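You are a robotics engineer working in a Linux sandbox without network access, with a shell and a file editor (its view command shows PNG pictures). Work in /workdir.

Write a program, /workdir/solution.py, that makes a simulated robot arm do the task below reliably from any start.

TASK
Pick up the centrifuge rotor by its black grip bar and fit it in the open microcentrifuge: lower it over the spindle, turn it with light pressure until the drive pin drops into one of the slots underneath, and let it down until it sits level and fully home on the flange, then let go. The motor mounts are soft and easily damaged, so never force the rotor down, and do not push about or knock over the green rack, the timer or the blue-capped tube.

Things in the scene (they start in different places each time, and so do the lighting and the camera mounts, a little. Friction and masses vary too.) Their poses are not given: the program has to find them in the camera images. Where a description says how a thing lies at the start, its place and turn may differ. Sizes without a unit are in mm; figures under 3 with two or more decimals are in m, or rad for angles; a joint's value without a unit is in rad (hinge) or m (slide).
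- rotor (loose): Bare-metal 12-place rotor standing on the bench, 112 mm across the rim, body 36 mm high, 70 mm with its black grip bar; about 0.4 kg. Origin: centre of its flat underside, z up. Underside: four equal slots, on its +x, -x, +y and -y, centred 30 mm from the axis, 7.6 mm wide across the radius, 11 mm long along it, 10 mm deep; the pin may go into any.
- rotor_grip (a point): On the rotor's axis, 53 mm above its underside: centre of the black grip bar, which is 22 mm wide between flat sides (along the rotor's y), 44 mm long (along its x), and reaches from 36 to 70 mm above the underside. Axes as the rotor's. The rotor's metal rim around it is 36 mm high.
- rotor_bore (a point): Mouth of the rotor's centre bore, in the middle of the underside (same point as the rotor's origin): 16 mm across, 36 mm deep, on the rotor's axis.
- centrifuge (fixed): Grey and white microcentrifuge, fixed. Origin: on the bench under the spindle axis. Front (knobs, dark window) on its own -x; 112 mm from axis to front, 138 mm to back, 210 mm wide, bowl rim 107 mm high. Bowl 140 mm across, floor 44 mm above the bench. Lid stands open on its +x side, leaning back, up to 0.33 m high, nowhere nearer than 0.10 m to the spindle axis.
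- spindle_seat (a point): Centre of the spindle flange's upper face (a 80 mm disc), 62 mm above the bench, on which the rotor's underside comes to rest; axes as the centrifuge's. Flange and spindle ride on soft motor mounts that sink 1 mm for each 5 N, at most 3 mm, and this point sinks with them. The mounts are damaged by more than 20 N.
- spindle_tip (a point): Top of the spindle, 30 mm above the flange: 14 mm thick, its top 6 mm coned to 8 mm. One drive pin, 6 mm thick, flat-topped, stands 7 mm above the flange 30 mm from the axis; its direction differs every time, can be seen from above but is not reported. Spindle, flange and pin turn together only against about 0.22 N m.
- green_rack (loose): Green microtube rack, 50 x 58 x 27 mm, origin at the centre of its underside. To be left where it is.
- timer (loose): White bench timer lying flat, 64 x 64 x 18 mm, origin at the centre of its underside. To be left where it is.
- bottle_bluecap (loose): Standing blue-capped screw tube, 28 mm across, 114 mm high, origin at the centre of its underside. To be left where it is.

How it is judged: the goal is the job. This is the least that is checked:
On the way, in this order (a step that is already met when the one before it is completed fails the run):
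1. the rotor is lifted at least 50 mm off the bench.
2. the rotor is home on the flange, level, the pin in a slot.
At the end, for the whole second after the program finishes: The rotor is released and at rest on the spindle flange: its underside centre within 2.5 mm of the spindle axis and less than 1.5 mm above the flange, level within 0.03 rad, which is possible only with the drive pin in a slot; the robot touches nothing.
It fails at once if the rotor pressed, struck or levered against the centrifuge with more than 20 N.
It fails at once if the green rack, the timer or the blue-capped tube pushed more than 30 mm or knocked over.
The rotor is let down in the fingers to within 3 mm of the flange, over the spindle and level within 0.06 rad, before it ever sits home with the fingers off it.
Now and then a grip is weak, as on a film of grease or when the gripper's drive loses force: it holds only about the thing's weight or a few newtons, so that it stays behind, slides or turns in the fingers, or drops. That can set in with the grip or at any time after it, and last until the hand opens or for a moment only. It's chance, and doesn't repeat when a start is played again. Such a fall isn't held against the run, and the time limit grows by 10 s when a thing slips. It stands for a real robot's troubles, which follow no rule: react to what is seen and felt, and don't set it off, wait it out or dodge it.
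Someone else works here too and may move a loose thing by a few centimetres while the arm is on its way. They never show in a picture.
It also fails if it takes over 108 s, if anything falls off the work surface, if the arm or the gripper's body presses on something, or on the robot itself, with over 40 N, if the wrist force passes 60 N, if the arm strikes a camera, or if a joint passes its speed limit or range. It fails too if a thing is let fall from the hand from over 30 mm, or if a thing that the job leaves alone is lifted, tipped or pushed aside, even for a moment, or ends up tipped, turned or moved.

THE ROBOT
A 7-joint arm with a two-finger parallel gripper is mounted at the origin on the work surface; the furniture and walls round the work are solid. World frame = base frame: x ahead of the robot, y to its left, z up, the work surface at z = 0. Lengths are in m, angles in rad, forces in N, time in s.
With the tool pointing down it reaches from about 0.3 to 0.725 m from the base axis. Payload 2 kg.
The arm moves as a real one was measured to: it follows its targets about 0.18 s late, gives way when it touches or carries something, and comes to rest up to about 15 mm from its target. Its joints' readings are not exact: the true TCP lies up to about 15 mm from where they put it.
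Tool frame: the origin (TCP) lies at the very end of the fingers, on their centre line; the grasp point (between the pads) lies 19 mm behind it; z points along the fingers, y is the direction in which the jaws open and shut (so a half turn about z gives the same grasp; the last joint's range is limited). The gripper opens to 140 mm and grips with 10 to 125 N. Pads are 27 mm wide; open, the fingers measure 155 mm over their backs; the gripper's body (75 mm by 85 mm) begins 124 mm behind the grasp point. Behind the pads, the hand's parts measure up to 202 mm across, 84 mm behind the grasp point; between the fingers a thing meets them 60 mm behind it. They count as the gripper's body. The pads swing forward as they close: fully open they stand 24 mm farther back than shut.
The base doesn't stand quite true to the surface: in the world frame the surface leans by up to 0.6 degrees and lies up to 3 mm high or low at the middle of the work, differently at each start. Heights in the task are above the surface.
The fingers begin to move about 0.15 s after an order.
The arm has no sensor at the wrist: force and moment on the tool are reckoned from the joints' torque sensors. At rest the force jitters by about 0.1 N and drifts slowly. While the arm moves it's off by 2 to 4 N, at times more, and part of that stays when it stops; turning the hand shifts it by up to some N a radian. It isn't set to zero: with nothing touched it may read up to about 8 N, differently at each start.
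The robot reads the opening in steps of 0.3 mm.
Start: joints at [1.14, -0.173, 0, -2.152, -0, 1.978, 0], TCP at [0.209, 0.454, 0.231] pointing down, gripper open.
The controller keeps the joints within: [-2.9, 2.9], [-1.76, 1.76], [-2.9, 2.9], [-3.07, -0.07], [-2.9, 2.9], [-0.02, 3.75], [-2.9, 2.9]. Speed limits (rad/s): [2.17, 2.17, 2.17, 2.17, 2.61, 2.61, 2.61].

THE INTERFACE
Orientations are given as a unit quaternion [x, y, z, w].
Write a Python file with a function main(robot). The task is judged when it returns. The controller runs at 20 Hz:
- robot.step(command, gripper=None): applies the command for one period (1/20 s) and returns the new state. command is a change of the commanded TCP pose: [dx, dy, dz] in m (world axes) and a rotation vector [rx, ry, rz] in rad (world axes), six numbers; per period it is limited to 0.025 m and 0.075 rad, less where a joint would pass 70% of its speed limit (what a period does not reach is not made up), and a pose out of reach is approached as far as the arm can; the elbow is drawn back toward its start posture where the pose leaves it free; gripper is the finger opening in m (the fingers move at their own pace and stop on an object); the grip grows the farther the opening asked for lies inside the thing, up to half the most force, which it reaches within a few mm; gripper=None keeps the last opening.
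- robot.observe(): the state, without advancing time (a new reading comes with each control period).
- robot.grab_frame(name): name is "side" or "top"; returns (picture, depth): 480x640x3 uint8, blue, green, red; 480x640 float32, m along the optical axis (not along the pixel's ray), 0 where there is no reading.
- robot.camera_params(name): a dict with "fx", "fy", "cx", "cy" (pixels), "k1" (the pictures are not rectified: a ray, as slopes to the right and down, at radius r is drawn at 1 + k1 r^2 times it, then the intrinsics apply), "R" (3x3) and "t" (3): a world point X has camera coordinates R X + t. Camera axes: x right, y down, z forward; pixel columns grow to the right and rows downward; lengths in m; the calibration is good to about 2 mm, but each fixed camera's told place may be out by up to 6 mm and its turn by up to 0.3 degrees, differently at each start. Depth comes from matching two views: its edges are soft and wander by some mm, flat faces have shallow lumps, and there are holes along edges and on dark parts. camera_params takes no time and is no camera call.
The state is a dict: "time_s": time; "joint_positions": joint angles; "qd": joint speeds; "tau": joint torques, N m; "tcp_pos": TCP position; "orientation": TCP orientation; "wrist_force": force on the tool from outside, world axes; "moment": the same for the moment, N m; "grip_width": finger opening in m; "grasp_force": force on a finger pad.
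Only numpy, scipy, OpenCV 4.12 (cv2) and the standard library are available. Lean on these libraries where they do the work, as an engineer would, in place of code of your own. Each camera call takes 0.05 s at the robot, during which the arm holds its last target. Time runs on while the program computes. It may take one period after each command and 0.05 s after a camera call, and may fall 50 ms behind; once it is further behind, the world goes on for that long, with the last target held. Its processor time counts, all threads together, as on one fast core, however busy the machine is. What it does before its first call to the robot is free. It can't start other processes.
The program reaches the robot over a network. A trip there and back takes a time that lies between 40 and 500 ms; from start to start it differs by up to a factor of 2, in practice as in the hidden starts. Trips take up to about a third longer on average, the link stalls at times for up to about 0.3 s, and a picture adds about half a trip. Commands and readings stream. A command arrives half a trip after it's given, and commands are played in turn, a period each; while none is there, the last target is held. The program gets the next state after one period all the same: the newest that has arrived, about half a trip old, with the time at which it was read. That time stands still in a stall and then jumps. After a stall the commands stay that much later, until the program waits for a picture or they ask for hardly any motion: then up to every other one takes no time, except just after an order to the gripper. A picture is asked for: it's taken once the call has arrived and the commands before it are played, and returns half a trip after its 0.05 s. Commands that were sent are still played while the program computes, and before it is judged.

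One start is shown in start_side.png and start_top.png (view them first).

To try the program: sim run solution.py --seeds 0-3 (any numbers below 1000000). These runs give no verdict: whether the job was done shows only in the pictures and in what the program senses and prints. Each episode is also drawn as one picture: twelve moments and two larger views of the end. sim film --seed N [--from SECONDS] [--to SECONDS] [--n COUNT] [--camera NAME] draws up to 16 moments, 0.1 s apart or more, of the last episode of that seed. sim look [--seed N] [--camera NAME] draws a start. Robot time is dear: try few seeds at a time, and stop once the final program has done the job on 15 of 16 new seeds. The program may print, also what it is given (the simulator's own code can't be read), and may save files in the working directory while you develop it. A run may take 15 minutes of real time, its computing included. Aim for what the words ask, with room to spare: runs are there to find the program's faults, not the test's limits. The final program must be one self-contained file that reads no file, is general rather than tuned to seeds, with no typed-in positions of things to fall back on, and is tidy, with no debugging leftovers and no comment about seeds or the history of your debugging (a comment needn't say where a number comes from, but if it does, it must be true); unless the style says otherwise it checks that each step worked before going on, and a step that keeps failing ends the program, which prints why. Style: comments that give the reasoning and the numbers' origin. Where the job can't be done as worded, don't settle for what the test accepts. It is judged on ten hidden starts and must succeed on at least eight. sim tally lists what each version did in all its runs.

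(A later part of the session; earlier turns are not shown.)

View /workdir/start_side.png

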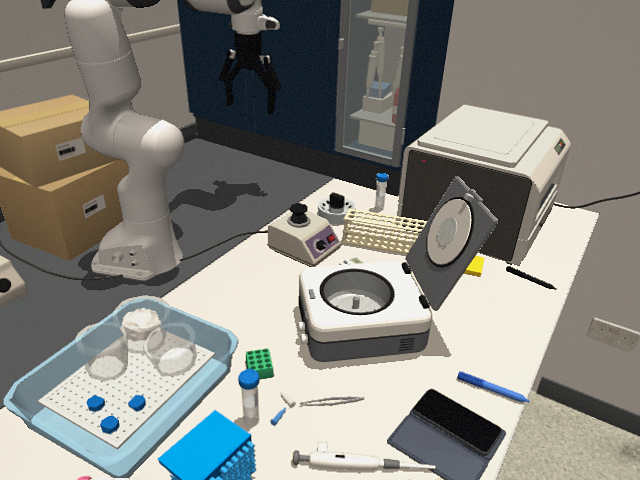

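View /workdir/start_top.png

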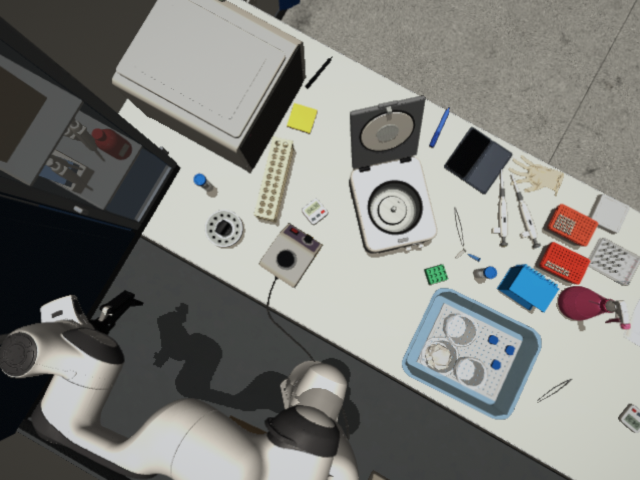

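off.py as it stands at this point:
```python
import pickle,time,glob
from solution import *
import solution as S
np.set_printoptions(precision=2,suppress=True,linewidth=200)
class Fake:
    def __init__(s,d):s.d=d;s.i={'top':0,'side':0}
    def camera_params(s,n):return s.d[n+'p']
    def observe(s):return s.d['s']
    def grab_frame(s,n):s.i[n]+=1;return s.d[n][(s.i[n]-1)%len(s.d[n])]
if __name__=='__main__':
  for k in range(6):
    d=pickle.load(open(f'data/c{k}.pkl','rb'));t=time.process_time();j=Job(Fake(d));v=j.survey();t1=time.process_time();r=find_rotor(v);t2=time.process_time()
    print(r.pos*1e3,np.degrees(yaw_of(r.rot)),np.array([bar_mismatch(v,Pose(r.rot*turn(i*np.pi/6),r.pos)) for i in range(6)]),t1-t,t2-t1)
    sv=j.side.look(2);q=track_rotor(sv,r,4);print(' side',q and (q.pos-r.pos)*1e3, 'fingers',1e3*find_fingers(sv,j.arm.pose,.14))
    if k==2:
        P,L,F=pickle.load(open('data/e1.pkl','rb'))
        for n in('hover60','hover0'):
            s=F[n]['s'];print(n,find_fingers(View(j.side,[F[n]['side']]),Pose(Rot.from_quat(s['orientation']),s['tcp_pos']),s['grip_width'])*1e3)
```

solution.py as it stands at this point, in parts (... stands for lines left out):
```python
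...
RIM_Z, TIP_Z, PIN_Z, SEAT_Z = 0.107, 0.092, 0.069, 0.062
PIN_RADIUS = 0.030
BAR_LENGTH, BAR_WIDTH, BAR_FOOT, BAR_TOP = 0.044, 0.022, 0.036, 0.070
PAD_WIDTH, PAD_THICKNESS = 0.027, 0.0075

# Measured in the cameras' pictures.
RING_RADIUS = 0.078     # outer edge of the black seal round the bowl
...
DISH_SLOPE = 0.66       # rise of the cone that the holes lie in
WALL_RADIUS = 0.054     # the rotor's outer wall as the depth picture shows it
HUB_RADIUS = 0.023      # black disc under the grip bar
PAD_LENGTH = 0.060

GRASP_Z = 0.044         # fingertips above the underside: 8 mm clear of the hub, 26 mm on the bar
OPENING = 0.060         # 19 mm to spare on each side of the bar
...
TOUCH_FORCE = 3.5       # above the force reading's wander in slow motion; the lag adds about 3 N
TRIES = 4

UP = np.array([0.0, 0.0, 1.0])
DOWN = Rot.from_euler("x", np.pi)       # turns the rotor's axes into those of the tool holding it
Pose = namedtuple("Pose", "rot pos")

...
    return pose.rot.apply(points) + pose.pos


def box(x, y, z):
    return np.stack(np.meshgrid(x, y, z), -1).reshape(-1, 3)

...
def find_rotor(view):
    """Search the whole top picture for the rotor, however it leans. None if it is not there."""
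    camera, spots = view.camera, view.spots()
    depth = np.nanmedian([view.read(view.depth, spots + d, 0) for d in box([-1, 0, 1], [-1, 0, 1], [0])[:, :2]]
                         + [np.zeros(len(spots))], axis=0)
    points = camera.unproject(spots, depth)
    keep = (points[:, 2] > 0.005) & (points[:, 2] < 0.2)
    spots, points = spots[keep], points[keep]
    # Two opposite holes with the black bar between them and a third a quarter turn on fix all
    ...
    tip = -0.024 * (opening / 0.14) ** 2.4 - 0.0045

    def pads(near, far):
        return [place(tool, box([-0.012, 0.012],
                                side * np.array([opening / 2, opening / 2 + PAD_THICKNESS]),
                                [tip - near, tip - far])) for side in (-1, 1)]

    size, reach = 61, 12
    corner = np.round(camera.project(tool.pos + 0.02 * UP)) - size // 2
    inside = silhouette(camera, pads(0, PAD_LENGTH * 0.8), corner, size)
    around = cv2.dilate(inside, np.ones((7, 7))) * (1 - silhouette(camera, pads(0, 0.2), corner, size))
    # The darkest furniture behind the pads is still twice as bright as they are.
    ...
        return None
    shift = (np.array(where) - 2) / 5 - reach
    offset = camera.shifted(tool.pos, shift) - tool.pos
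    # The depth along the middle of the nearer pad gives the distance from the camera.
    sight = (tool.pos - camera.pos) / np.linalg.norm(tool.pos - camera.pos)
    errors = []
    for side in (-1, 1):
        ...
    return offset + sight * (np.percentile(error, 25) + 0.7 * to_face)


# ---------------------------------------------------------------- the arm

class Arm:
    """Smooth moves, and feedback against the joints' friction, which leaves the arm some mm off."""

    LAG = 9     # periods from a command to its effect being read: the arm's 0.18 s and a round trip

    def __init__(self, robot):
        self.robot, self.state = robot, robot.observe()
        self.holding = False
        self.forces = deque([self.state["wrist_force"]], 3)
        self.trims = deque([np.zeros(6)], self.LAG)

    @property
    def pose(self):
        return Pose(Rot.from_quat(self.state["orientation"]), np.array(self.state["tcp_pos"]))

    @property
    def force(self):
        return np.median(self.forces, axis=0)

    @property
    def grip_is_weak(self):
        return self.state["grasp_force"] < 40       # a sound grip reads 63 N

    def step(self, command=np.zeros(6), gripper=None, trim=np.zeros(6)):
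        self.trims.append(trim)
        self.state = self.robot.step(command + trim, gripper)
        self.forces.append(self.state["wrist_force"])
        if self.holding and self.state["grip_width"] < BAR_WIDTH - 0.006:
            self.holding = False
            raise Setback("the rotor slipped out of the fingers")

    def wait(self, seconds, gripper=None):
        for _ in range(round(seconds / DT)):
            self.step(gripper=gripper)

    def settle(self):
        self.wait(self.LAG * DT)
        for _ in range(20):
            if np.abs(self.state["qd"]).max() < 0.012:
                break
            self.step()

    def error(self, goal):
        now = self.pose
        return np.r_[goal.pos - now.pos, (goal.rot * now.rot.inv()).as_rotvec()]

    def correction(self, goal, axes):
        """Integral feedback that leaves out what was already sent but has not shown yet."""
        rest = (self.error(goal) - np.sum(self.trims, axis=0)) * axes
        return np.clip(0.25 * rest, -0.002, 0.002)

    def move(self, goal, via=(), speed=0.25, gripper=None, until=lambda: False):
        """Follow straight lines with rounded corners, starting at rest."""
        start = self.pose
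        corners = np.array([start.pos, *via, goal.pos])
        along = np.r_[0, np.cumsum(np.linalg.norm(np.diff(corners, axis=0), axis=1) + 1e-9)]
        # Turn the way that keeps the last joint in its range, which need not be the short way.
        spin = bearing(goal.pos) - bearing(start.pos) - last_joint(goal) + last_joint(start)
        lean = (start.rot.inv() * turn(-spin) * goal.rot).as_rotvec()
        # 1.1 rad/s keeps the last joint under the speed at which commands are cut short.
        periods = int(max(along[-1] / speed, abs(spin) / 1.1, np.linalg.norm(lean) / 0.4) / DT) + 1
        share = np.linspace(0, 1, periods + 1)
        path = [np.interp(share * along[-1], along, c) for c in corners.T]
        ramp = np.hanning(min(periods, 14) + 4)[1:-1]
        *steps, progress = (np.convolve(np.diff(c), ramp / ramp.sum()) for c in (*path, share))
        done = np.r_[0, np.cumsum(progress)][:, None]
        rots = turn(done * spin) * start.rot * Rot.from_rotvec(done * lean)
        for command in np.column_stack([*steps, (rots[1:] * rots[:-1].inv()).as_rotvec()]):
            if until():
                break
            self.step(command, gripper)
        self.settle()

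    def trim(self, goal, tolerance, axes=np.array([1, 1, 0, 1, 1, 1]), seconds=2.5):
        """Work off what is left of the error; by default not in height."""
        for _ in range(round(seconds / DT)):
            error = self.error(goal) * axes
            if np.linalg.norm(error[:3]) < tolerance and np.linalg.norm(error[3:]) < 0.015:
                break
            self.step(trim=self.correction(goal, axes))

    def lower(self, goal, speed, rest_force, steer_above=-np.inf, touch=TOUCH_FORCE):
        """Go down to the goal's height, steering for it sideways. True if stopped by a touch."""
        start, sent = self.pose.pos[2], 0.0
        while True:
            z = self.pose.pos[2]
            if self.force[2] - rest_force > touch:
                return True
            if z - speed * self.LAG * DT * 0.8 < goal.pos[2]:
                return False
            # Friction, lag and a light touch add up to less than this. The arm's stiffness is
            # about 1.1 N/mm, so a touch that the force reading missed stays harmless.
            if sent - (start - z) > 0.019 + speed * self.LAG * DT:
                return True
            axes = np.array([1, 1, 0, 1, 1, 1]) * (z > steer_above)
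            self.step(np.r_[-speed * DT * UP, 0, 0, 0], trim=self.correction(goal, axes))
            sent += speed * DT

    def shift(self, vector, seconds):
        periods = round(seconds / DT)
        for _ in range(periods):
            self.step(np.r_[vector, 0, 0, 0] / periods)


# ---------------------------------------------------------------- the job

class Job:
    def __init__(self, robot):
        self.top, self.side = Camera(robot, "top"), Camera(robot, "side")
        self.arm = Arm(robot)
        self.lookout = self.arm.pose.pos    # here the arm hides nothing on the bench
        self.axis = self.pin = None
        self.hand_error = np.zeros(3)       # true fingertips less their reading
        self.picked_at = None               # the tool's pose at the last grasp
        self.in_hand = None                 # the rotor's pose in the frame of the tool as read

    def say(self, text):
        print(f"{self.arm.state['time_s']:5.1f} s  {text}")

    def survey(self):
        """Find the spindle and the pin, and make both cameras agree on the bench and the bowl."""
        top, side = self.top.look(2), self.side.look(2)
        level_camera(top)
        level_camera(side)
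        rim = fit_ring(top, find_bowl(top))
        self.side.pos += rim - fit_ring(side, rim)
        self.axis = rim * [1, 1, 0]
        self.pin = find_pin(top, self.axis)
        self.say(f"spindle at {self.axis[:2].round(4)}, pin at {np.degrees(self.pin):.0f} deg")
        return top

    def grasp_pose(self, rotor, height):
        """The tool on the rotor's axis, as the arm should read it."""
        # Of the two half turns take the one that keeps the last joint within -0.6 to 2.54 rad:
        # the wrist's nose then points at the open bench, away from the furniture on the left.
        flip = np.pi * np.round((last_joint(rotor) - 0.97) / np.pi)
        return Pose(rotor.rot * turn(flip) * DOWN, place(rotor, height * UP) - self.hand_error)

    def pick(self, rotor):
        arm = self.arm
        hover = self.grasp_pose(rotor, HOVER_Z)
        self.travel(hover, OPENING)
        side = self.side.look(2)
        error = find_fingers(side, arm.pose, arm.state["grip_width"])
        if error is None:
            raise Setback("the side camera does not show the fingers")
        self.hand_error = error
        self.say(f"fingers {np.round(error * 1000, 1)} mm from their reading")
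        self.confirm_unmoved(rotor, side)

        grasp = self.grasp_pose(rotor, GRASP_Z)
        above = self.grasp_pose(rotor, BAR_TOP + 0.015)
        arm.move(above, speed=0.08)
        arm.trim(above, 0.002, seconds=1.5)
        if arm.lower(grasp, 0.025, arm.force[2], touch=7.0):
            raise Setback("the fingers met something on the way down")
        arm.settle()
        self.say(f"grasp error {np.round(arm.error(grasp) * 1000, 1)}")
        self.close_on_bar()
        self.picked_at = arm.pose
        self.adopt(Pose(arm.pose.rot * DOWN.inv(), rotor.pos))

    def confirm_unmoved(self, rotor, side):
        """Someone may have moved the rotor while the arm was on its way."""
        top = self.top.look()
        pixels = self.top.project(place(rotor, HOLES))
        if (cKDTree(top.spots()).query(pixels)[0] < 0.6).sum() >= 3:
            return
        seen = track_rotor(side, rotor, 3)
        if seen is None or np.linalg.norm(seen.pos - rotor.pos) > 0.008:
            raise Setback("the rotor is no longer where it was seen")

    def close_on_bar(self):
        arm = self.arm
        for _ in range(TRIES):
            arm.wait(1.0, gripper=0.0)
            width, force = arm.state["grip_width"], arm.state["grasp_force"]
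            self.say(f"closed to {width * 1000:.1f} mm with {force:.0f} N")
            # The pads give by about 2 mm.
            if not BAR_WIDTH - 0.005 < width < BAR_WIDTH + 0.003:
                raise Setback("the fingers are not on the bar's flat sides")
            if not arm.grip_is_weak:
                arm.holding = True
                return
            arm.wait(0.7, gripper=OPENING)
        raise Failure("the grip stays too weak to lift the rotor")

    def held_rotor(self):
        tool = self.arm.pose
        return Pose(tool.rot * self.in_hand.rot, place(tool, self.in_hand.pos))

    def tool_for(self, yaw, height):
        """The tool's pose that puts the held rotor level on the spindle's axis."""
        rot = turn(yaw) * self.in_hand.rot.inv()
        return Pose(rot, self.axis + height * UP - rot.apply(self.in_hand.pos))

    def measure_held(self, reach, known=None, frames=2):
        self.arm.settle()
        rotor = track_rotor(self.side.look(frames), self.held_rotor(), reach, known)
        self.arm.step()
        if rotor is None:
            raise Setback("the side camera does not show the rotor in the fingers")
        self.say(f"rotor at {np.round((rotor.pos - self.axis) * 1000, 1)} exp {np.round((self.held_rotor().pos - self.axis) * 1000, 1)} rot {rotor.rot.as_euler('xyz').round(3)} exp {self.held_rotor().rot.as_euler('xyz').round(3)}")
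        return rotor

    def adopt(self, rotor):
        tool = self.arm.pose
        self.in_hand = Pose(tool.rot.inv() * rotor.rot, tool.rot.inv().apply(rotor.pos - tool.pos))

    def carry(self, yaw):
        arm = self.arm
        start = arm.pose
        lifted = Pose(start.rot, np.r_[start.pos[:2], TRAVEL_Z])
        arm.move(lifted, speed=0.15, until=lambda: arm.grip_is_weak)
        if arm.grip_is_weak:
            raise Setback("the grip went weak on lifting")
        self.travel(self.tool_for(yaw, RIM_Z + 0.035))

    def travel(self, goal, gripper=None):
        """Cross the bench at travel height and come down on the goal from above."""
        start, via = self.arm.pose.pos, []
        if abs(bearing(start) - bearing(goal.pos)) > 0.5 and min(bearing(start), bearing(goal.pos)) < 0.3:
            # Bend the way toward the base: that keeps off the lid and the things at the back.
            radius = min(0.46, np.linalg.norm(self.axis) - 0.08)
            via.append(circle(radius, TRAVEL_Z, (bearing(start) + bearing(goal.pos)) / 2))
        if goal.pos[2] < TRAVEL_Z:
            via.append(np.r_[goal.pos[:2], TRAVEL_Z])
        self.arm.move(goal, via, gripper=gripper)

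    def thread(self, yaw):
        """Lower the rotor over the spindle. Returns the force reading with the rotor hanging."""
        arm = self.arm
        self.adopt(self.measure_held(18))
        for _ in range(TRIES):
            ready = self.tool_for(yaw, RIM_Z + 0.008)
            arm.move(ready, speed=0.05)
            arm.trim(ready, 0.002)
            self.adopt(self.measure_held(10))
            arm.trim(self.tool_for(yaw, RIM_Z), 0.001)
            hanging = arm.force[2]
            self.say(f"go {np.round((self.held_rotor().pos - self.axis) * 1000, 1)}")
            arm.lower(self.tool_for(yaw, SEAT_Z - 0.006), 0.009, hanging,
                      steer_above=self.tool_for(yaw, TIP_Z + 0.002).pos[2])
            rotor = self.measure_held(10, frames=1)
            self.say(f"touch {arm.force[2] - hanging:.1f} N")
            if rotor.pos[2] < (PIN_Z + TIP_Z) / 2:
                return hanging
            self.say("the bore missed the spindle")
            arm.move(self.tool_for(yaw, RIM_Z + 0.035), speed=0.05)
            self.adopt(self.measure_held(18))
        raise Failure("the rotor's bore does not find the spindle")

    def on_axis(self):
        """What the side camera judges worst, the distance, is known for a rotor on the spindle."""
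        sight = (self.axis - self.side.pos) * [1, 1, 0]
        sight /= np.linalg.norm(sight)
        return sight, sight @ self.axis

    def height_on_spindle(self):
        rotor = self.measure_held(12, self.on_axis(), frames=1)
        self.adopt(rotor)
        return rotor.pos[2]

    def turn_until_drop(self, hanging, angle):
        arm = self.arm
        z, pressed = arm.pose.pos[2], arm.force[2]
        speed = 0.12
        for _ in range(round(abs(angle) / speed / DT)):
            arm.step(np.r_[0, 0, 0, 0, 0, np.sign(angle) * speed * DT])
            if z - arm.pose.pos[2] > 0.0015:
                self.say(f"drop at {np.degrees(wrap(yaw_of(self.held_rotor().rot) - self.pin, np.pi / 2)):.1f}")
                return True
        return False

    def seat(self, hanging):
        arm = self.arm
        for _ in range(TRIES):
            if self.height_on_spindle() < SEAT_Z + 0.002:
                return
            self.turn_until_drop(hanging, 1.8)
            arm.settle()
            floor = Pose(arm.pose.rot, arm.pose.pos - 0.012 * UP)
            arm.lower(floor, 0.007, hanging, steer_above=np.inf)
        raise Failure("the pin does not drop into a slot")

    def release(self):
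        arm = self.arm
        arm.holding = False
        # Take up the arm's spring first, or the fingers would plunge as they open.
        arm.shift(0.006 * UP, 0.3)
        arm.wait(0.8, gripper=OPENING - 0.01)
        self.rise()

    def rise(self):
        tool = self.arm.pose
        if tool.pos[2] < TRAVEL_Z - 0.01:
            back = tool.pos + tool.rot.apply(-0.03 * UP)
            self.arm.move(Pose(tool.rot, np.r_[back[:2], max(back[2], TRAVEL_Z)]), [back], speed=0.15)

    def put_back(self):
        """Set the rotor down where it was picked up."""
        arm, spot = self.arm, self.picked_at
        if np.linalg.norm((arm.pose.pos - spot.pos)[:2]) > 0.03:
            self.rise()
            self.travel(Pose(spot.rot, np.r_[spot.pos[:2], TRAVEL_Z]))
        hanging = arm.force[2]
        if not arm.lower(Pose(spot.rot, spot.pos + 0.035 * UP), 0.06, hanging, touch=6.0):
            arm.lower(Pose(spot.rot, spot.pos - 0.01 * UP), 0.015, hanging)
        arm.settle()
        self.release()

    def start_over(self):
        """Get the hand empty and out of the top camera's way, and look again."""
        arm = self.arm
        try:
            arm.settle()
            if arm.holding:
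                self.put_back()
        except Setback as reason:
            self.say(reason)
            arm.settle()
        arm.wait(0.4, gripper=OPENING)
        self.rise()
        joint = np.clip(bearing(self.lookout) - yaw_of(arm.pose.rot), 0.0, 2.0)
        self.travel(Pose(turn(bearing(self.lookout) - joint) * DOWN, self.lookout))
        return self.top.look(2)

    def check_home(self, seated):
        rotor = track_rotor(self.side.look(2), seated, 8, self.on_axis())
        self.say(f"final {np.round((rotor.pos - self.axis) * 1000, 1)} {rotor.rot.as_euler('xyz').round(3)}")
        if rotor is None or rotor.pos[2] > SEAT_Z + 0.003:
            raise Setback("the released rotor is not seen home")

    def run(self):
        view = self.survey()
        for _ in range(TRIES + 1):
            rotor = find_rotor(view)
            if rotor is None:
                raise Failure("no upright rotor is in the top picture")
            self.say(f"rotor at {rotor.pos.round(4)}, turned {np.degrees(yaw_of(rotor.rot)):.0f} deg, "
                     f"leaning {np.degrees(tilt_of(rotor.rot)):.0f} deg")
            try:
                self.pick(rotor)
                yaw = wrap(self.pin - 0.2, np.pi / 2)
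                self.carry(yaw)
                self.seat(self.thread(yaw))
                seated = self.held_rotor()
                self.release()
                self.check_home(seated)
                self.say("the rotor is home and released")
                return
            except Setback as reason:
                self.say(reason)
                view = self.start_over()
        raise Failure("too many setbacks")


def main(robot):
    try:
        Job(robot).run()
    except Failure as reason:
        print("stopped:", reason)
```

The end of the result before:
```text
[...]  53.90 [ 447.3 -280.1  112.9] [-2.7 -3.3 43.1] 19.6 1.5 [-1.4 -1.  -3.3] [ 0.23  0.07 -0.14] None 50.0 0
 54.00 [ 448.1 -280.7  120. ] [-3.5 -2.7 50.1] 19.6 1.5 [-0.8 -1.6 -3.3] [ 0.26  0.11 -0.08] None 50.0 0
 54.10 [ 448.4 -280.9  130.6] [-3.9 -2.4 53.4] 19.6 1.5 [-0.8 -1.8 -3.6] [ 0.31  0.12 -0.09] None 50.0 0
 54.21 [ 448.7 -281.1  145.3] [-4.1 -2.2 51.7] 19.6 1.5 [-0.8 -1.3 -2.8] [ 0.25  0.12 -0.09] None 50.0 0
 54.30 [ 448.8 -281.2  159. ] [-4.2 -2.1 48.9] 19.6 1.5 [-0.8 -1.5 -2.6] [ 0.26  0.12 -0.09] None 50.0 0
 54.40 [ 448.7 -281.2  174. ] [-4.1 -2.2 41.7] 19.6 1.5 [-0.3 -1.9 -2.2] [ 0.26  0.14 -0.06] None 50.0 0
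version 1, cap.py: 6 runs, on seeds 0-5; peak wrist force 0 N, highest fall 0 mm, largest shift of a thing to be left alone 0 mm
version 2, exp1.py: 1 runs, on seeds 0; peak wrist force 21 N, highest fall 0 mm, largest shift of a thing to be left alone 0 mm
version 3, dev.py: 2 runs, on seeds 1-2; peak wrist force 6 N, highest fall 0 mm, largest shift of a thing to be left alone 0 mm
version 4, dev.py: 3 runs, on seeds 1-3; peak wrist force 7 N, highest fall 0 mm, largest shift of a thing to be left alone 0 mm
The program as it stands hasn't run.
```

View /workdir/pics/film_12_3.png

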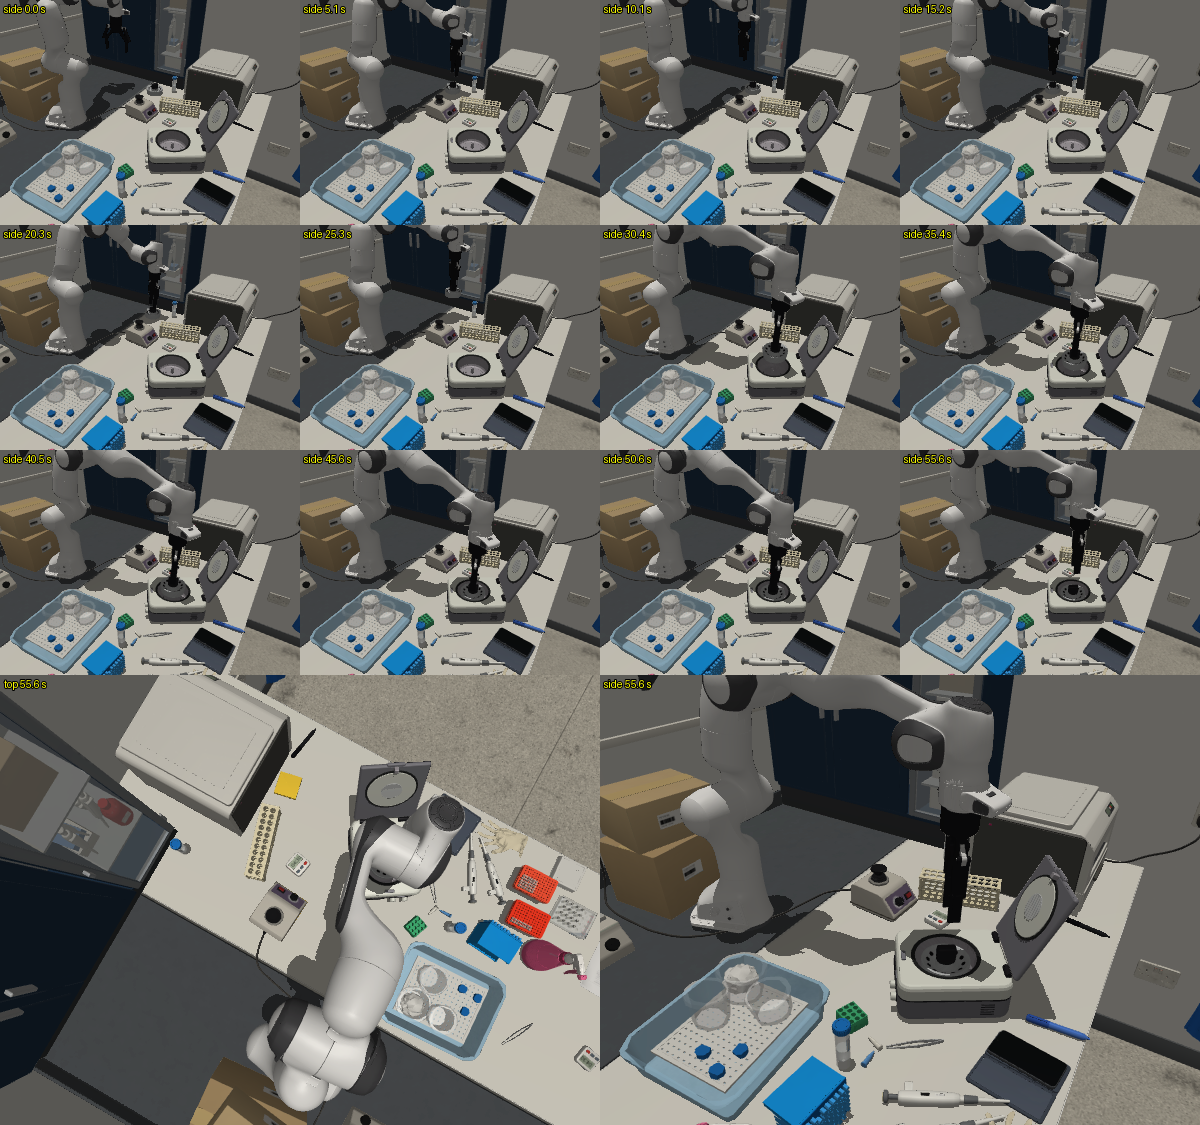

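```bash
cd /workdir; python3 - <<'E'
s=open('solution.py').read()
a=s.index("    depth = np.nanmedian([view.read");b=s.index("    keep = (points[:, 2] > 0.005)")
s=s[:a]+'''    depth = cv2.medianBlur(np.nan_to_num(view.depth).astype(np.float32), 5)     # bridges gaps
    points = camera.unproject(spots, view.read(depth, spots, 0))
'''+s[b:]
s=s.replace("PAD_WIDTH, PAD_THICKNESS = 0.027, 0.0075\n","PAD_THICKNESS = 0.0075\nROTOR_WEIGHT = 4.0\n")
s=s.replace("PAD_LENGTH = 0.060\n","PAD_WIDTH, PAD_LENGTH = 0.024, 0.048     # the straight end of a finger, as outlined\n")
s=s.replace("box([-0.012, 0.012],","box([-PAD_WIDTH / 2, PAD_WIDTH / 2],").replace("PAD_LENGTH * 0.8","PAD_LENGTH")
s=s.replace("    # The depth along the middle of the nearer pad gives the distance from the camera.\n","    # The depth along the middle of the nearer pad gives the distance from the camera. Soft edges\n    # only ever add to it, so the lower quartile is taken.\n")
s=s[:s.index("# ---------------------------------------------------------------- the arm")]
s+='''# ---------------------------------------------------------------- the arm

class Arm:
    """Smooth moves, and feedback against the joints' friction, which leaves the arm some mm off."""

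    LAG = 9     # periods from a command to its effect being read: the arm's 0.18 s and a round trip

    def __init__(self, robot):
        self.robot, self.state = robot, robot.observe()
        self.holding = False
        self.recent = deque([self.state], 4)
        self.trims = deque([np.zeros(6)], self.LAG)

    @property
    def pose(self):
        return Pose(Rot.from_quat(self.state["orientation"]), np.array(self.state["tcp_pos"]))

    @property
    def force(self):
        return np.median([state["wrist_force"] for state in self.recent], axis=0)

    @property
    def grip_is_weak(self):
        return max(state["grasp_force"] for state in self.recent) < 40      # a sound grip reads 65 N

    def step(self, shift=STILL, rotation=STILL, gripper=None, trim=np.zeros(6)):
        self.trims.append(trim)
        self.state = self.robot.step(np.r_[shift, rotation] + trim, gripper)
        self.recent.append(self.state)
        if self.holding and self.state["grip_width"] < BAR_WIDTH - 0.006:
            self.holding = False
            raise Setback("the rotor slipped out of the fingers")

    def wait(self, seconds, gripper=None):
        for _ in range(round(seconds / DT)):
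            self.step(gripper=gripper)

    def settle(self):
        """Wait until the tool is slower than 4 mm/s. A stalled link only looks like standing still."""
        self.wait(0.3)
        for _ in range(25):
            old, new = self.recent[0], self.state
            elapsed = new["time_s"] - old["time_s"]
            if elapsed > 0.1 and np.linalg.norm(new["tcp_pos"] - old["tcp_pos"]) < 0.004 * elapsed:
                break
            self.step()

    def error(self, goal, way=UP):
        """What is left to the goal across the way of approach, and in orientation."""
        now = self.pose
        rest = goal.pos - now.pos
        return np.r_[rest - way * (rest @ way), (goal.rot * now.rot.inv()).as_rotvec()]

    def correction(self, goal, way=UP):
        """Integral feedback that leaves out what was already sent but has not shown yet."""
        return np.clip(0.25 * (self.error(goal, way) - np.sum(self.trims, axis=0)), -0.002, 0.002)

    def move(self, goal, via=(), speed=0.3, gripper=None, until=lambda: False):
        """Follow straight lines with rounded corners, starting at rest."""
        start, free = self.pose, self.force
        corners = np.array([start.pos, *via, goal.pos])
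        along = np.r_[0, np.cumsum(np.linalg.norm(np.diff(corners, axis=0), axis=1) + 1e-9)]
        # Turn the way that keeps the last joint in its range, which need not be the short way.
        spin = bearing(goal.pos) - bearing(start.pos) - last_joint(goal) + last_joint(start)
        lean = (start.rot.inv() * turn(-spin) * goal.rot).as_rotvec()
        # 1.1 rad/s keeps the last joint under the speed at which commands are cut short.
        periods = int(max(along[-1] / speed, abs(spin) / 1.1, np.linalg.norm(lean) / 0.4) / DT) + 1
        share = np.linspace(0, 1, periods + 1)
        path = [np.interp(share * along[-1], along, c) for c in corners.T]
        ramp = np.hanning(min(periods, 14) + 4)[1:-1]
        *shifts, progress = (np.convolve(np.diff(c), ramp / ramp.sum()) for c in (*path, share))
        done = np.r_[0, np.cumsum(progress)][:, None]
        rots = turn(done * spin) * start.rot * Rot.from_rotvec(done * lean)
        for shift, rotation in zip(np.transpose(shifts), (rots[1:] * rots[:-1].inv()).as_rotvec()):
            if until():
                break
            # Motion and the rotor's weight change the reading by up to about 10 N.
            if np.linalg.norm(self.force - free) > 16:
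                raise Setback("the arm ran into something")
            self.step(shift, rotation, gripper)
        self.settle()

    def trim(self, goal, tolerance, seconds, way=UP):
        for _ in range(round(seconds / DT)):
            error = self.error(goal, way)
            if np.linalg.norm(error[:3]) < tolerance and np.linalg.norm(error[3:]) < 0.02:
                break
            self.step(trim=self.correction(goal, way))

    def lower(self, goal, speed, max_force, steer_above=-np.inf, way=UP):
        """Go down to the goal, steering for it while above a height. True if a touch stops it."""
        start, sent = self.pose.pos @ way, 0.0
        in_flight = speed * self.LAG * DT
        while True:
            height = self.pose.pos @ way
            # Friction and a light touch hold the arm back by less than 19 mm. At its stiffness of
            # 1.1 N/mm that also bounds a touch which the force reading has missed.
            if self.force[2] > max_force or sent - (start - height) > 0.019 + in_flight:
                return True
            if height - 0.8 * in_flight < goal.pos @ way:
                return False
            self.step(-speed * DT * way, trim=self.correction(goal, way) * (height > steer_above))
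            sent += speed * DT


# ---------------------------------------------------------------- the job

class Job:
    def __init__(self, robot):
        self.top, self.side = Camera(robot, "top"), Camera(robot, "side")
        self.arm = Arm(robot)
        self.lookout = self.arm.pose.pos    # here the arm hides nothing on the bench
        self.axis = self.pin = None         # the spindle's foot on the bench, the pin's direction
        self.hand_error = np.zeros(3)       # true fingertips less their reading
        self.picked_at = None               # the tool's pose at the last grasp
        self.in_hand = None                 # the rotor's pose in the frame of the tool as read
        self.hanging = None                 # the vertical force reading with the rotor held free

    def say(self, text):
        print(f"{self.arm.state['time_s']:5.1f} s  {text}")

    # ---- seeing

    def survey(self):
        """Find the spindle and the pin, and make both cameras agree on the bench and the bowl."""
        top, side = self.top.look(2), self.side.look(2)
        level_camera(top)
        level_camera(side)
        rim = fit_ring(top, find_bowl(top))
        self.side.pos += rim - fit_ring(side, rim)
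        self.axis = rim * [1, 1, 0]
        self.pin = find_pin(top, self.axis)
        self.say(f"spindle at {millimetres(self.axis[:2])}, pin at {np.degrees(self.pin):.0f} deg")
        return top

    def on_axis(self):
        """What the side camera judges worst, the distance, is known for a rotor on the spindle."""
        sight = (self.axis - self.side.pos) * [1, 1, 0]
        sight /= np.linalg.norm(sight)
        return sight, sight @ self.axis

    def is_on_spindle(self, rotor):
        return (np.linalg.norm((rotor.pos - self.axis)[:2]) < 0.005 and tilt_of(rotor.rot) < 0.15
                and rotor.pos[2] < (PIN_Z + TIP_Z) / 2)

    def is_unmoved(self, rotor, side):
        """The wrist hides much of the rotor from above, so either camera's word will do."""
        pixels = self.top.project(place(rotor, HOLES))
        if (cKDTree(self.top.look().spots()).query(pixels)[0] < 0.6).sum() >= 3:
            return True
        seen = track_rotor(side, rotor, 3)
        return seen is not None and np.linalg.norm(seen.pos - rotor.pos) < 0.008

    def held_rotor(self):
        tool = self.arm.pose
        return Pose(tool.rot * self.in_hand.rot, place(tool, self.in_hand.pos))

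    def adopt(self, rotor):
        tool = self.arm.pose
        self.in_hand = Pose(tool.rot.inv() * rotor.rot, tool.rot.inv().apply(rotor.pos - tool.pos))

    def measure_held(self, known=None, frames=1):
        """See where the held rotor is. This takes in the arm's errors and any slip in the fingers."""
        for _ in range(2):
            view = self.side.look(frames)
            self.arm.step()
            rotor = track_rotor(view, self.held_rotor(), 18, known)     # 18 px are about 40 mm
            if rotor is not None:
                self.adopt(rotor)
                self.say(f"rotor {millimetres(rotor.pos - self.axis)} from the spindle's foot, "
                         f"leaning {tilt_of(rotor.rot):.3f} rad")
                return rotor
        raise Setback("the side camera does not show the rotor in the fingers")

    # ---- getting about

    def grasp_pose(self, rotor, height):
        """The tool on the rotor's axis, as the arm should read it."""
        # Of the two half turns take the one that keeps the last joint within -0.6 to 2.54 rad:
        # the wrist's nose then points at the open bench, away from the furniture on the left.
        flip = np.pi * np.round((last_joint(rotor) - 0.97) / np.pi)
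        return Pose(rotor.rot * turn(flip) * DOWN, place(rotor, height * UP) - self.hand_error)

    def tool_for(self, yaw, height):
        """The tool's pose that puts the held rotor level on the spindle's axis."""
        rot = turn(yaw) * self.in_hand.rot.inv()
        return Pose(rot, self.axis + height * UP - rot.apply(self.in_hand.pos))

    def travel(self, goal, gripper=None):
        """Cross the bench at travel height and come down on the goal from above."""
        ends, via = np.array([bearing(self.arm.pose.pos), bearing(goal.pos)]), []
        if np.ptp(ends) > 0.5 and ends.min() < 0.3:
            # Bend the way toward the base: that keeps off the lid and the things at the back.
            via.append(circle(min(0.46, np.linalg.norm(self.axis) - 0.08), TRAVEL_Z, ends.mean()))
        if goal.pos[2] < TRAVEL_Z:
            via.append(np.r_[goal.pos[:2], TRAVEL_Z])
        self.arm.move(goal, via, gripper=gripper)

    def rise(self, until=lambda: False):
        """Back out along the fingers, then go straight up to travel height."""
        tool = self.arm.pose
        if tool.pos[2] < TRAVEL_Z - 0.015:
            back = place(tool, -0.03 * UP)
            goal = Pose(tool.rot, np.r_[back[:2], max(back[2], TRAVEL_Z)])
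            self.arm.move(goal, [back], speed=0.15, until=until)

    # ---- the steps

    def pick(self, rotor, seen_twice):
        arm, way = self.arm, rotor.rot.apply(UP)
        self.travel(self.grasp_pose(rotor, HOVER_Z), OPENING)
        side = self.side.look(2)
        arm.step()
        error = find_fingers(side, arm.pose, arm.state["grip_width"])
        if error is None:
            raise Setback("the side camera does not show the fingers")
        self.hand_error = error
        self.say(f"fingers {millimetres(error)} from their reading")
        if not (seen_twice or self.is_unmoved(rotor, side)):
            raise Setback("the rotor is no longer where it was seen")

        above = self.grasp_pose(rotor, BAR_TOP + 0.015)
        arm.move(above, speed=0.08)
        arm.trim(above, 0.004, 1.5, way)
        if arm.lower(self.grasp_pose(rotor, GRASP_Z), 0.025, arm.force[2] + 2 * TOUCH_FORCE, way=way):
            raise Setback("the fingers met something on the way down")
        arm.settle()
        self.hanging = arm.force[2] - ROTOR_WEIGHT
        self.close_on_bar()
        self.picked_at = arm.pose
        self.adopt(Pose(arm.pose.rot * DOWN.inv(), rotor.pos))

    def close_on_bar(self):
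        arm = self.arm
        for _ in range(TRIES):
            arm.wait(1.1, gripper=0.0)
            width, force = arm.state["grip_width"], arm.state["grasp_force"]
            self.say(f"closed to {width * 1000:.1f} mm with {force:.0f} N")
            if not BAR_WIDTH - 0.005 < width < BAR_WIDTH + 0.003:       # the pads give by 3 mm
                raise Setback("the fingers are not on the bar's flat sides")
            if not arm.grip_is_weak:
                arm.holding = True
                return
            arm.wait(0.7, gripper=OPENING)
        raise Failure("the grip stays too weak to lift the rotor")

    def carry(self, yaw):
        self.rise(until=lambda: self.arm.grip_is_weak)
        if self.arm.grip_is_weak:
            raise Setback("the grip went weak on lifting")
        self.travel(self.tool_for(yaw, RIM_Z + 0.035))

    def thread(self, yaw):
        """Lower the rotor over the spindle until it rests on the pin or the flange."""
        arm = self.arm
        self.measure_held()
        # Coming from above leaves the joints' friction as it will be in the descent.
        arm.move(self.tool_for(yaw, RIM_Z + 0.008), speed=0.05)
        self.measure_held(frames=2)
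        for _ in range(TRIES):
            arm.trim(self.tool_for(yaw, RIM_Z), 0.0015, 2.0)
            self.hanging = arm.force[2]
            # Once the tip is in the bore it guides the rotor, and steering would only fight it.
            arm.lower(self.tool_for(yaw, SEAT_Z - 0.006), TOUCH_SPEED, self.hanging + TOUCH_FORCE,
                      steer_above=self.tool_for(yaw, TIP_Z).pos[2])
            arm.settle()
            height = self.measure_held().pos[2]
            if height < (PIN_Z + TIP_Z) / 2:
                return
            self.say("the bore missed the spindle")
            if height < TIP_Z + 0.005 and arm.force[2] > self.hanging + TOUCH_FORCE / 2:
                # Resting on the tip gives the height, and with it the picture gives the rest.
                self.measure_held((UP, TIP_Z - 0.002))
            arm.move(Pose(arm.pose.rot, arm.pose.pos + 0.025 * UP), speed=0.05)
        raise Failure("the rotor's bore does not find the spindle")

    def press(self):
        """Let the rotor down until it bears lightly."""
        arm = self.arm
        floor = Pose(arm.pose.rot, arm.pose.pos - 0.015 * UP)
        arm.lower(floor, TOUCH_SPEED, self.hanging + TOUCH_FORCE + 0.5, steer_above=np.inf)
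        arm.settle()

    def turn_until_drop(self):
        """Turn toward the nearest slot, a good quarter turn at most, until the hand sinks."""
        arm, sweep = self.arm, np.pi / 2 + 0.2
        sense = np.copysign(1, wrap(self.pin - yaw_of(self.held_rotor().rot), np.pi / 2))
        if abs(last_joint(arm.pose) - sense * sweep) > 2.7:
            sense = -sense
        level = arm.pose.pos[2]
        for _ in range(round(sweep / TURN_SPEED / DT)):
            arm.step(rotation=sense * TURN_SPEED * DT * UP)
            if arm.pose.pos[2] < level - 0.0015:
                self.say("the rotor sinks")
                break
        arm.settle()

    def seat(self):
        for _ in range(TRIES + 1):
            self.press()
            height = self.measure_held(self.on_axis()).pos[2]
            if height < SEAT_Z + 0.002:
                return
            # Turning is only for a rotor that stands on the pin; in a slot it would drag the spindle.
            if abs(height - PIN_Z) < 0.004:
                self.turn_until_drop()
        raise Failure("the pin does not drop into a slot")

    def release(self):
        arm = self.arm
        arm.holding = False
        # Take up the arm's spring first, or the fingers would plunge as they open.
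        for _ in range(6):
            arm.step(0.001 * UP)
        arm.wait(0.8, gripper=OPENING - 0.01)
        if arm.state["grip_width"] < BAR_WIDTH + 0.01:
            arm.wait(0.8)
        self.rise()

    def check_home(self, seated):
        rotor = track_rotor(self.side.look(2), seated, 8, self.on_axis())
        if rotor is None or rotor.pos[2] > SEAT_Z + 0.002:
            raise Setback("the released rotor is not seen home")
        self.say(f"the rotor is home and released, {millimetres(rotor.pos - self.axis)} from the "
                 f"spindle's foot, leaning {tilt_of(rotor.rot):.3f} rad")

    # ---- after a setback

    def put_back(self):
        """Set the rotor down where it was picked up."""
        arm, spot = self.arm, self.picked_at
        if np.linalg.norm((arm.pose.pos - spot.pos)[:2]) > 0.03:
            self.rise()
            self.travel(Pose(spot.rot, np.r_[spot.pos[:2], TRAVEL_Z]))
        # The rotor may hang up to 26 mm lower in the fingers by now, so the last part is slow.
        free = arm.force[2]
        if not arm.lower(Pose(spot.rot, spot.pos + 0.03 * UP), 0.06, free + 2 * TOUCH_FORCE):
            arm.lower(Pose(spot.rot, spot.pos - 0.01 * UP), 0.015, free + TOUCH_FORCE)
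        arm.settle()
        self.release()

    def start_over(self):
        """Get the hand empty and out of the top camera's way, and look again."""
        arm = self.arm
        try:
            arm.settle()
            if arm.holding:
                self.put_back()
        except Setback as reason:
            if arm.holding:
                raise
            self.say(reason)
            arm.settle()
        if arm.state["grip_width"] > 0.005 and arm.state["grip_width"] < OPENING - 0.015:
            arm.wait(0.7, gripper=OPENING)
        self.rise()
        joint = np.clip(bearing(self.lookout) - yaw_of(arm.pose.rot), 0.0, 2.0)
        self.travel(Pose(turn(bearing(self.lookout) - joint) * DOWN, self.lookout))
        return self.top.look(2)

    def run(self):
        view, before = self.survey(), None
        for _ in range(TRIES + 1):
            rotor = find_rotor(view)
            if rotor is None or tilt_of(rotor.rot) > 0.7:
                raise Failure("the top picture shows no rotor with its bar up")
            self.say(f"rotor at {millimetres(rotor.pos)}, leaning {tilt_of(rotor.rot):.2f} rad")
            seen_twice = before is not None and np.linalg.norm(rotor.pos - before.pos) < 0.002
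            before = rotor
            try:
                self.pick(rotor, seen_twice)
                if not self.is_on_spindle(rotor):
                    # The pin's direction is seen to about 0.07 rad. Land clear of the slot on a
                    # known side, so that a short turn finds it.
                    yaw = wrap(self.pin + 0.2, np.pi / 2)
                    self.carry(yaw)
                    self.thread(yaw)
                self.seat()
                seated = self.held_rotor()
                self.release()
                self.check_home(seated)
                return
            except Setback as reason:
                self.say(reason)
                view = self.start_over()
        raise Failure("too many setbacks")


def main(robot):
    try:
        Job(robot).run()
    except (Failure, Setback) as reason:
        print("stopped:", reason)
'''
s=s.replace("TRIES = 4\n","""TOUCH_SPEED = 0.010     # m/s
TURN_SPEED = 0.12       # rad/s: the slot's 1.6 mm of play then lasts 0.4 s, time for the pin to drop
TRIES = 4
""")
s=s.replace("UP = np.array([0.0, 0.0, 1.0])\n","UP, STILL = np.array([0.0, 0.0, 1.0]), np.zeros(3)\n")
s=s.replace("def box(x, y, z):","def millimetres(vector):\n    return \"(\" + \", \".join(f\"{1000 * v:.1f}\" for v in vector) + \") mm\"\n\n\ndef box(x, y, z):")
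s=s.replace('if arm.state["grip_width"] > 0.005 and arm.state["grip_width"] < OPENING - 0.015:','if 0.005 < arm.state["grip_width"] < OPENING - 0.015:     # still shut on something')
open('solution.py','w').write(s)
E
python3 off.py | head -8; cat solution.py tail.py > dev.py; sim run dev.py --seeds 4-11
```

```text
  0.0 s  spindle at (538.1, -292.2) mm, pin at 182 deg
[463.75 347.76  -0.  ] -156.89807207530612 [110.39 121.3  145.85 156.75 143.11 121.22] 0.13821586200000002 0.02465265800000016
 side [ 0.96  2.47 -1.08] fingers [-5.55  3.32 -5.12]
  0.0 s  spindle at (445.3, -264.3) mm, pin at 288 deg
[501.83 331.81   0.01] 21.384755546048424 [145.31 160.9  187.4  197.78 186.49 163.2 ] 0.105629011 0.021118648000000073
 side None fingers [-6.88  4.19 -9.09]
  0.0 s  spindle at (454.1, -259.5) mm, pin at 175 deg
[473.55 350.17  -0.  ] 108.07311170670897 [121.58 135.89 157.21 172.27 166.05 136.3 ] 0.100778319 0.021998697999999983
seed 4: ran (41.33 s, 0.15 s of it while the program computed)
  peaks (forces smoothed over 0.04 s; joint_speed as a share of its limit): {'wrist_N': 1.45, 'joint_speed': 0.41}
  printed:
      0.0 s  spindle at (501.8, -206.4) mm, pin at 59 deg
      0.0 s  rotor at (452.7, 354.6, 0.0) mm, leaning 0.00 rad
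      5.8 s  the side camera does not show the fingers
      9.7 s  rotor at (452.7, 354.6, 0.0) mm, leaning 0.00 rad
     13.1 s  the side camera does not show the fingers
     17.0 s  rotor at (452.7, 354.6, -0.0) mm, leaning 0.00 rad
     20.5 s  the side camera does not show the fingers
     24.4 s  rotor at (452.7, 354.6, 0.0) mm, leaning 0.00 rad
     27.8 s  the side camera does not show the fingers
     31.7 s  rotor at (452.7, 354.6, 0.0) mm, leaning 0.00 rad
     35.2 s  the side camera does not show the fingers
    stopped: too many setbacks
    tag 45087
seed 5: ran (36.4 s, 0.1 s of it while the program computed)
  peaks (forces smoothed over 0.04 s; joint_speed as a share of its limit): {'wrist_N': 6.68, 'joint_speed': 0.39}
  printed:
      0.0 s  spindle at (636.1, -186.7) mm, pin at 15 deg
      0.0 s  rotor at (424.9, 230.9, 0.0) mm, leaning 0.00 rad
      4.8 s  fingers (-10.2, 4.1, -4.4) mm from their reading
     10.4 s  closed to 19.4 mm with 65 N
     17.1 s  rotor (4.4, 24.3, 147.2) mm from the spindle's foot, leaning 0.031 rad
     19.9 s  rotor (0.1, -0.2, 121.7) mm from the spindle's foot, leaning 0.014 rad
     27.1 s  rotor (0.5, 3.8, 64.7) mm from the spindle's foot, leaning 0.010 rad
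     27.9 s  rotor (-0.2, 0.1, 67.3) mm from the spindle's foot, leaning 0.004 rad
     30.0 s  the rotor sinks
     31.1 s  rotor (-0.3, 0.1, 61.0) mm from the spindle's foot, leaning 0.008 rad
     34.2 s  the rotor is home and released, (-0.4, 0.1, 61.0) mm from the spindle's foot, leaning 0.009 rad
    tag 43534
seed 6: ran (37.1 s, 0.06 s of it while the program computed)
  peaks (forces smoothed over 0.04 s; joint_speed as a share of its limit): {'wrist_N': 6.27, 'joint_speed': 0.2}
  printed:
      0.0 s  spindle at (500.6, -251.0) mm, pin at 45 deg
      0.0 s  rotor at (393.0, 250.5, -0.0) mm, leaning 0.00 rad
      4.9 s  fingers (-6.3, -1.5, -5.6) mm from their reading
     10.3 s  closed to 19.4 mm with 65 N
     16.3 s  rotor (-3.2, 11.3, 146.5) mm from the spindle's foot, leaning 0.009 rad
     19.0 s  rotor (4.9, -2.7, 120.2) mm from the spindle's foot, leaning 0.005 rad
     28.0 s  rotor (0.5, 0.4, 67.0) mm from the spindle's foot, leaning 0.020 rad
     28.7 s  rotor (0.4, 0.0, 67.3) mm from the spindle's foot, leaning 0.021 rad
     31.1 s  the rotor sinks
     32.1 s  rotor (0.5, -0.0, 61.0) mm from the spindle's foot, leaning 0.008 rad
     35.0 s  the rotor is home and released, (0.1, -0.0, 61.6) mm from the spindle's foot, leaning 0.017 rad
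    tag 42364
seed 7: ran (42.71 s, 0.12 s of it while the program computed)
  peaks (forces smoothed over 0.04 s; joint_speed as a share of its limit): {'wrist_N': 1.55, 'joint_speed': 0.33}
  printed:
      0.0 s  spindle at (435.8, -252.8) mm, pin at 247 deg
      0.0 s  rotor at (443.1, 288.7, -0.0) mm, leaning 0.00 rad
      4.8 s  the side camera does not show the fingers
      8.9 s  rotor at (443.1, 288.7, -0.0) mm, leaning 0.00 rad
     13.3 s  the side camera does not show the fingers
     17.3 s  rotor at (443.1, 288.7, -0.0) mm, leaning 0.00 rad
     21.1 s  the side camera does not show the fingers
     25.1 s  rotor at (443.1, 288.7, -0.0) mm, leaning 0.00 rad
     28.9 s  the side camera does not show the fingers
     32.8 s  rotor at (443.1, 288.7, -0.0) mm, leaning 0.00 rad
     36.6 s  the side camera does not show the fingers
    stopped: too many setbacks
    tag 42203
seed 8: ran (40.55 s, 0.09 s of it while the program computed)
  peaks (forces smoothed over 0.04 s; joint_speed as a share of its limit): {'wrist_N': 2.52, 'joint_speed': 0.21}; upsets: ['rotor was moved 16 mm at 3.1 s']
  printed:
      0.0 s  spindle at (436.6, -213.4) mm, pin at 155 deg
      0.0 s  rotor at (460.2, 268.7, -0.0) mm, leaning 0.00 rad
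      4.3 s  the side camera does not show the fingers
      8.4 s  rotor at (469.2, 281.6, 0.0) mm, leaning 0.00 rad
     12.1 s  the side camera does not show the fingers
     16.0 s  rotor at (469.2, 281.6, -0.0) mm, leaning 0.00 rad
     19.7 s  the side camera does not show the fingers
     23.6 s  rotor at (469.2, 281.6, -0.0) mm, leaning 0.00 rad
     27.3 s  the side camera does not show the fingers
     31.3 s  rotor at (469.2, 281.6, 0.0) mm, leaning 0.00 rad
     34.8 s  the side camera does not show the fingers
    stopped: too many setbacks
    tag 43934
seed 9: ran (40.68 s, 0.07 s of it while the program computed)
  peaks (forces smoothed over 0.04 s; joint_speed as a share of its limit): {'wrist_N': 1.54, 'joint_speed': 0.21}; upsets: ['rotor was moved 22 mm at 2.9 s']
  printed:
      0.0 s  spindle at (477.0, -262.5) mm, pin at 289 deg
      0.0 s  rotor at (520.9, 307.3, -0.0) mm, leaning 0.00 rad
      4.0 s  fingers (-7.7, 3.6, 2.0) mm from their reading
      4.0 s  the rotor is no longer where it was seen
      8.3 s  rotor at (501.8, 296.5, -0.0) mm, leaning 0.00 rad
     11.8 s  the side camera does not show the fingers
     15.9 s  rotor at (501.8, 296.5, -0.0) mm, leaning 0.00 rad
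     19.4 s  the side camera does not show the fingers
     23.4 s  rotor at (501.8, 296.5, -0.0) mm, leaning 0.00 rad
     26.9 s  the side camera does not show the fingers
     31.0 s  rotor at (501.8, 296.5, -0.0) mm, leaning 0.00 rad
     34.5 s  the side camera does not show the fingers
    stopped: too many setbacks
    tag 43710
seed 10: ran (42.54 s, 0.08 s of it while the program computed)
  peaks (forces smoothed over 0.04 s; joint_speed as a share of its limit): {'wrist_N': 2.41, 'joint_speed': 0.37}
  printed:
      0.0 s  spindle at (516.4, -267.1) mm, pin at 250 deg
      0.0 s  rotor at (412.1, 269.1, -0.0) mm, leaning 0.00 rad
      4.9 s  the side camera does not show the fingers
      9.2 s  rotor at (412.1, 269.1, 0.0) mm, leaning 0.00 rad
     13.0 s  the side camera does not show the fingers
     17.2 s  rotor at (412.1, 269.1, -0.0) mm, leaning 0.00 rad
     20.8 s  the side camera does not show the fingers
     24.9 s  rotor at (412.1, 269.1, -0.0) mm, leaning 0.00 rad
     28.8 s  the side camera does not show the fingers
     32.8 s  rotor at (412.1, 269.1, 0.0) mm, leaning 0.00 rad
     36.5 s  the side camera does not show the fingers
    stopped: too many setbacks
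    tag 42873
seed 11: stopped at 108.01 s: out of time (108.01 s, 0.08 s of it while the program computed)
  peaks (forces smoothed over 0.04 s; joint_speed as a share of its limit): {'wrist_N': 7.9, 'joint_speed': 0.34}
  printed:
      0.0 s  spindle at (455.8, -259.0) mm, pin at 219 deg
      0.0 s  rotor at (517.6, 339.0, -0.0) mm, leaning 0.00 rad
      4.8 s  fingers (-20.5, 5.6, -0.4) mm from their reading
     10.5 s  closed to 19.4 mm with 64 N
     17.4 s  the side camera does not show the rotor in the fingers
     34.1 s  rotor at (519.7, 339.1, -0.0) mm, leaning 0.00 rad
     38.2 s  fingers (-19.9, 4.5, 1.4) mm from their reading
     44.0 s  closed to 19.7 mm with 64 N
     50.9 s  the side camera does not show the rotor in the fingers
     67.4 s  rotor at (522.7, 338.7, -0.0) mm, leaning 0.00 rad
     71.5 s  fingers (-20.7, 2.1, 2.5) mm from their reading
     77.1 s  closed to 19.7 mm with 63 N
     84.0 s  the side camera does not show the rotor in the fingers
    101.6 s  rotor at (525.0, 339.2, -0.0) mm, leaning 0.00 rad
    105.8 s  fingers (-20.3, 0.3, 3.3) mm from their reading
    tag 44628
seed 4 drawn, picture: /workdir/pics/film_20_4.png
seed 5 drawn, picture: /workdir/pics/film_20_5.png
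seed 6 drawn, picture: /workdir/pics/film_20_6.png
seed 7 drawn, picture: /workdir/pics/film_20_7.png
seed 8 drawn, picture: /workdir/pics/film_20_8.png
seed 9 drawn, picture: /workdir/pics/film_20_9.png
seed 10 drawn, picture: /workdir/pics/film_20_10.png
seed 11 drawn, picture: /workdir/pics/film_20_11.png
8 run
```

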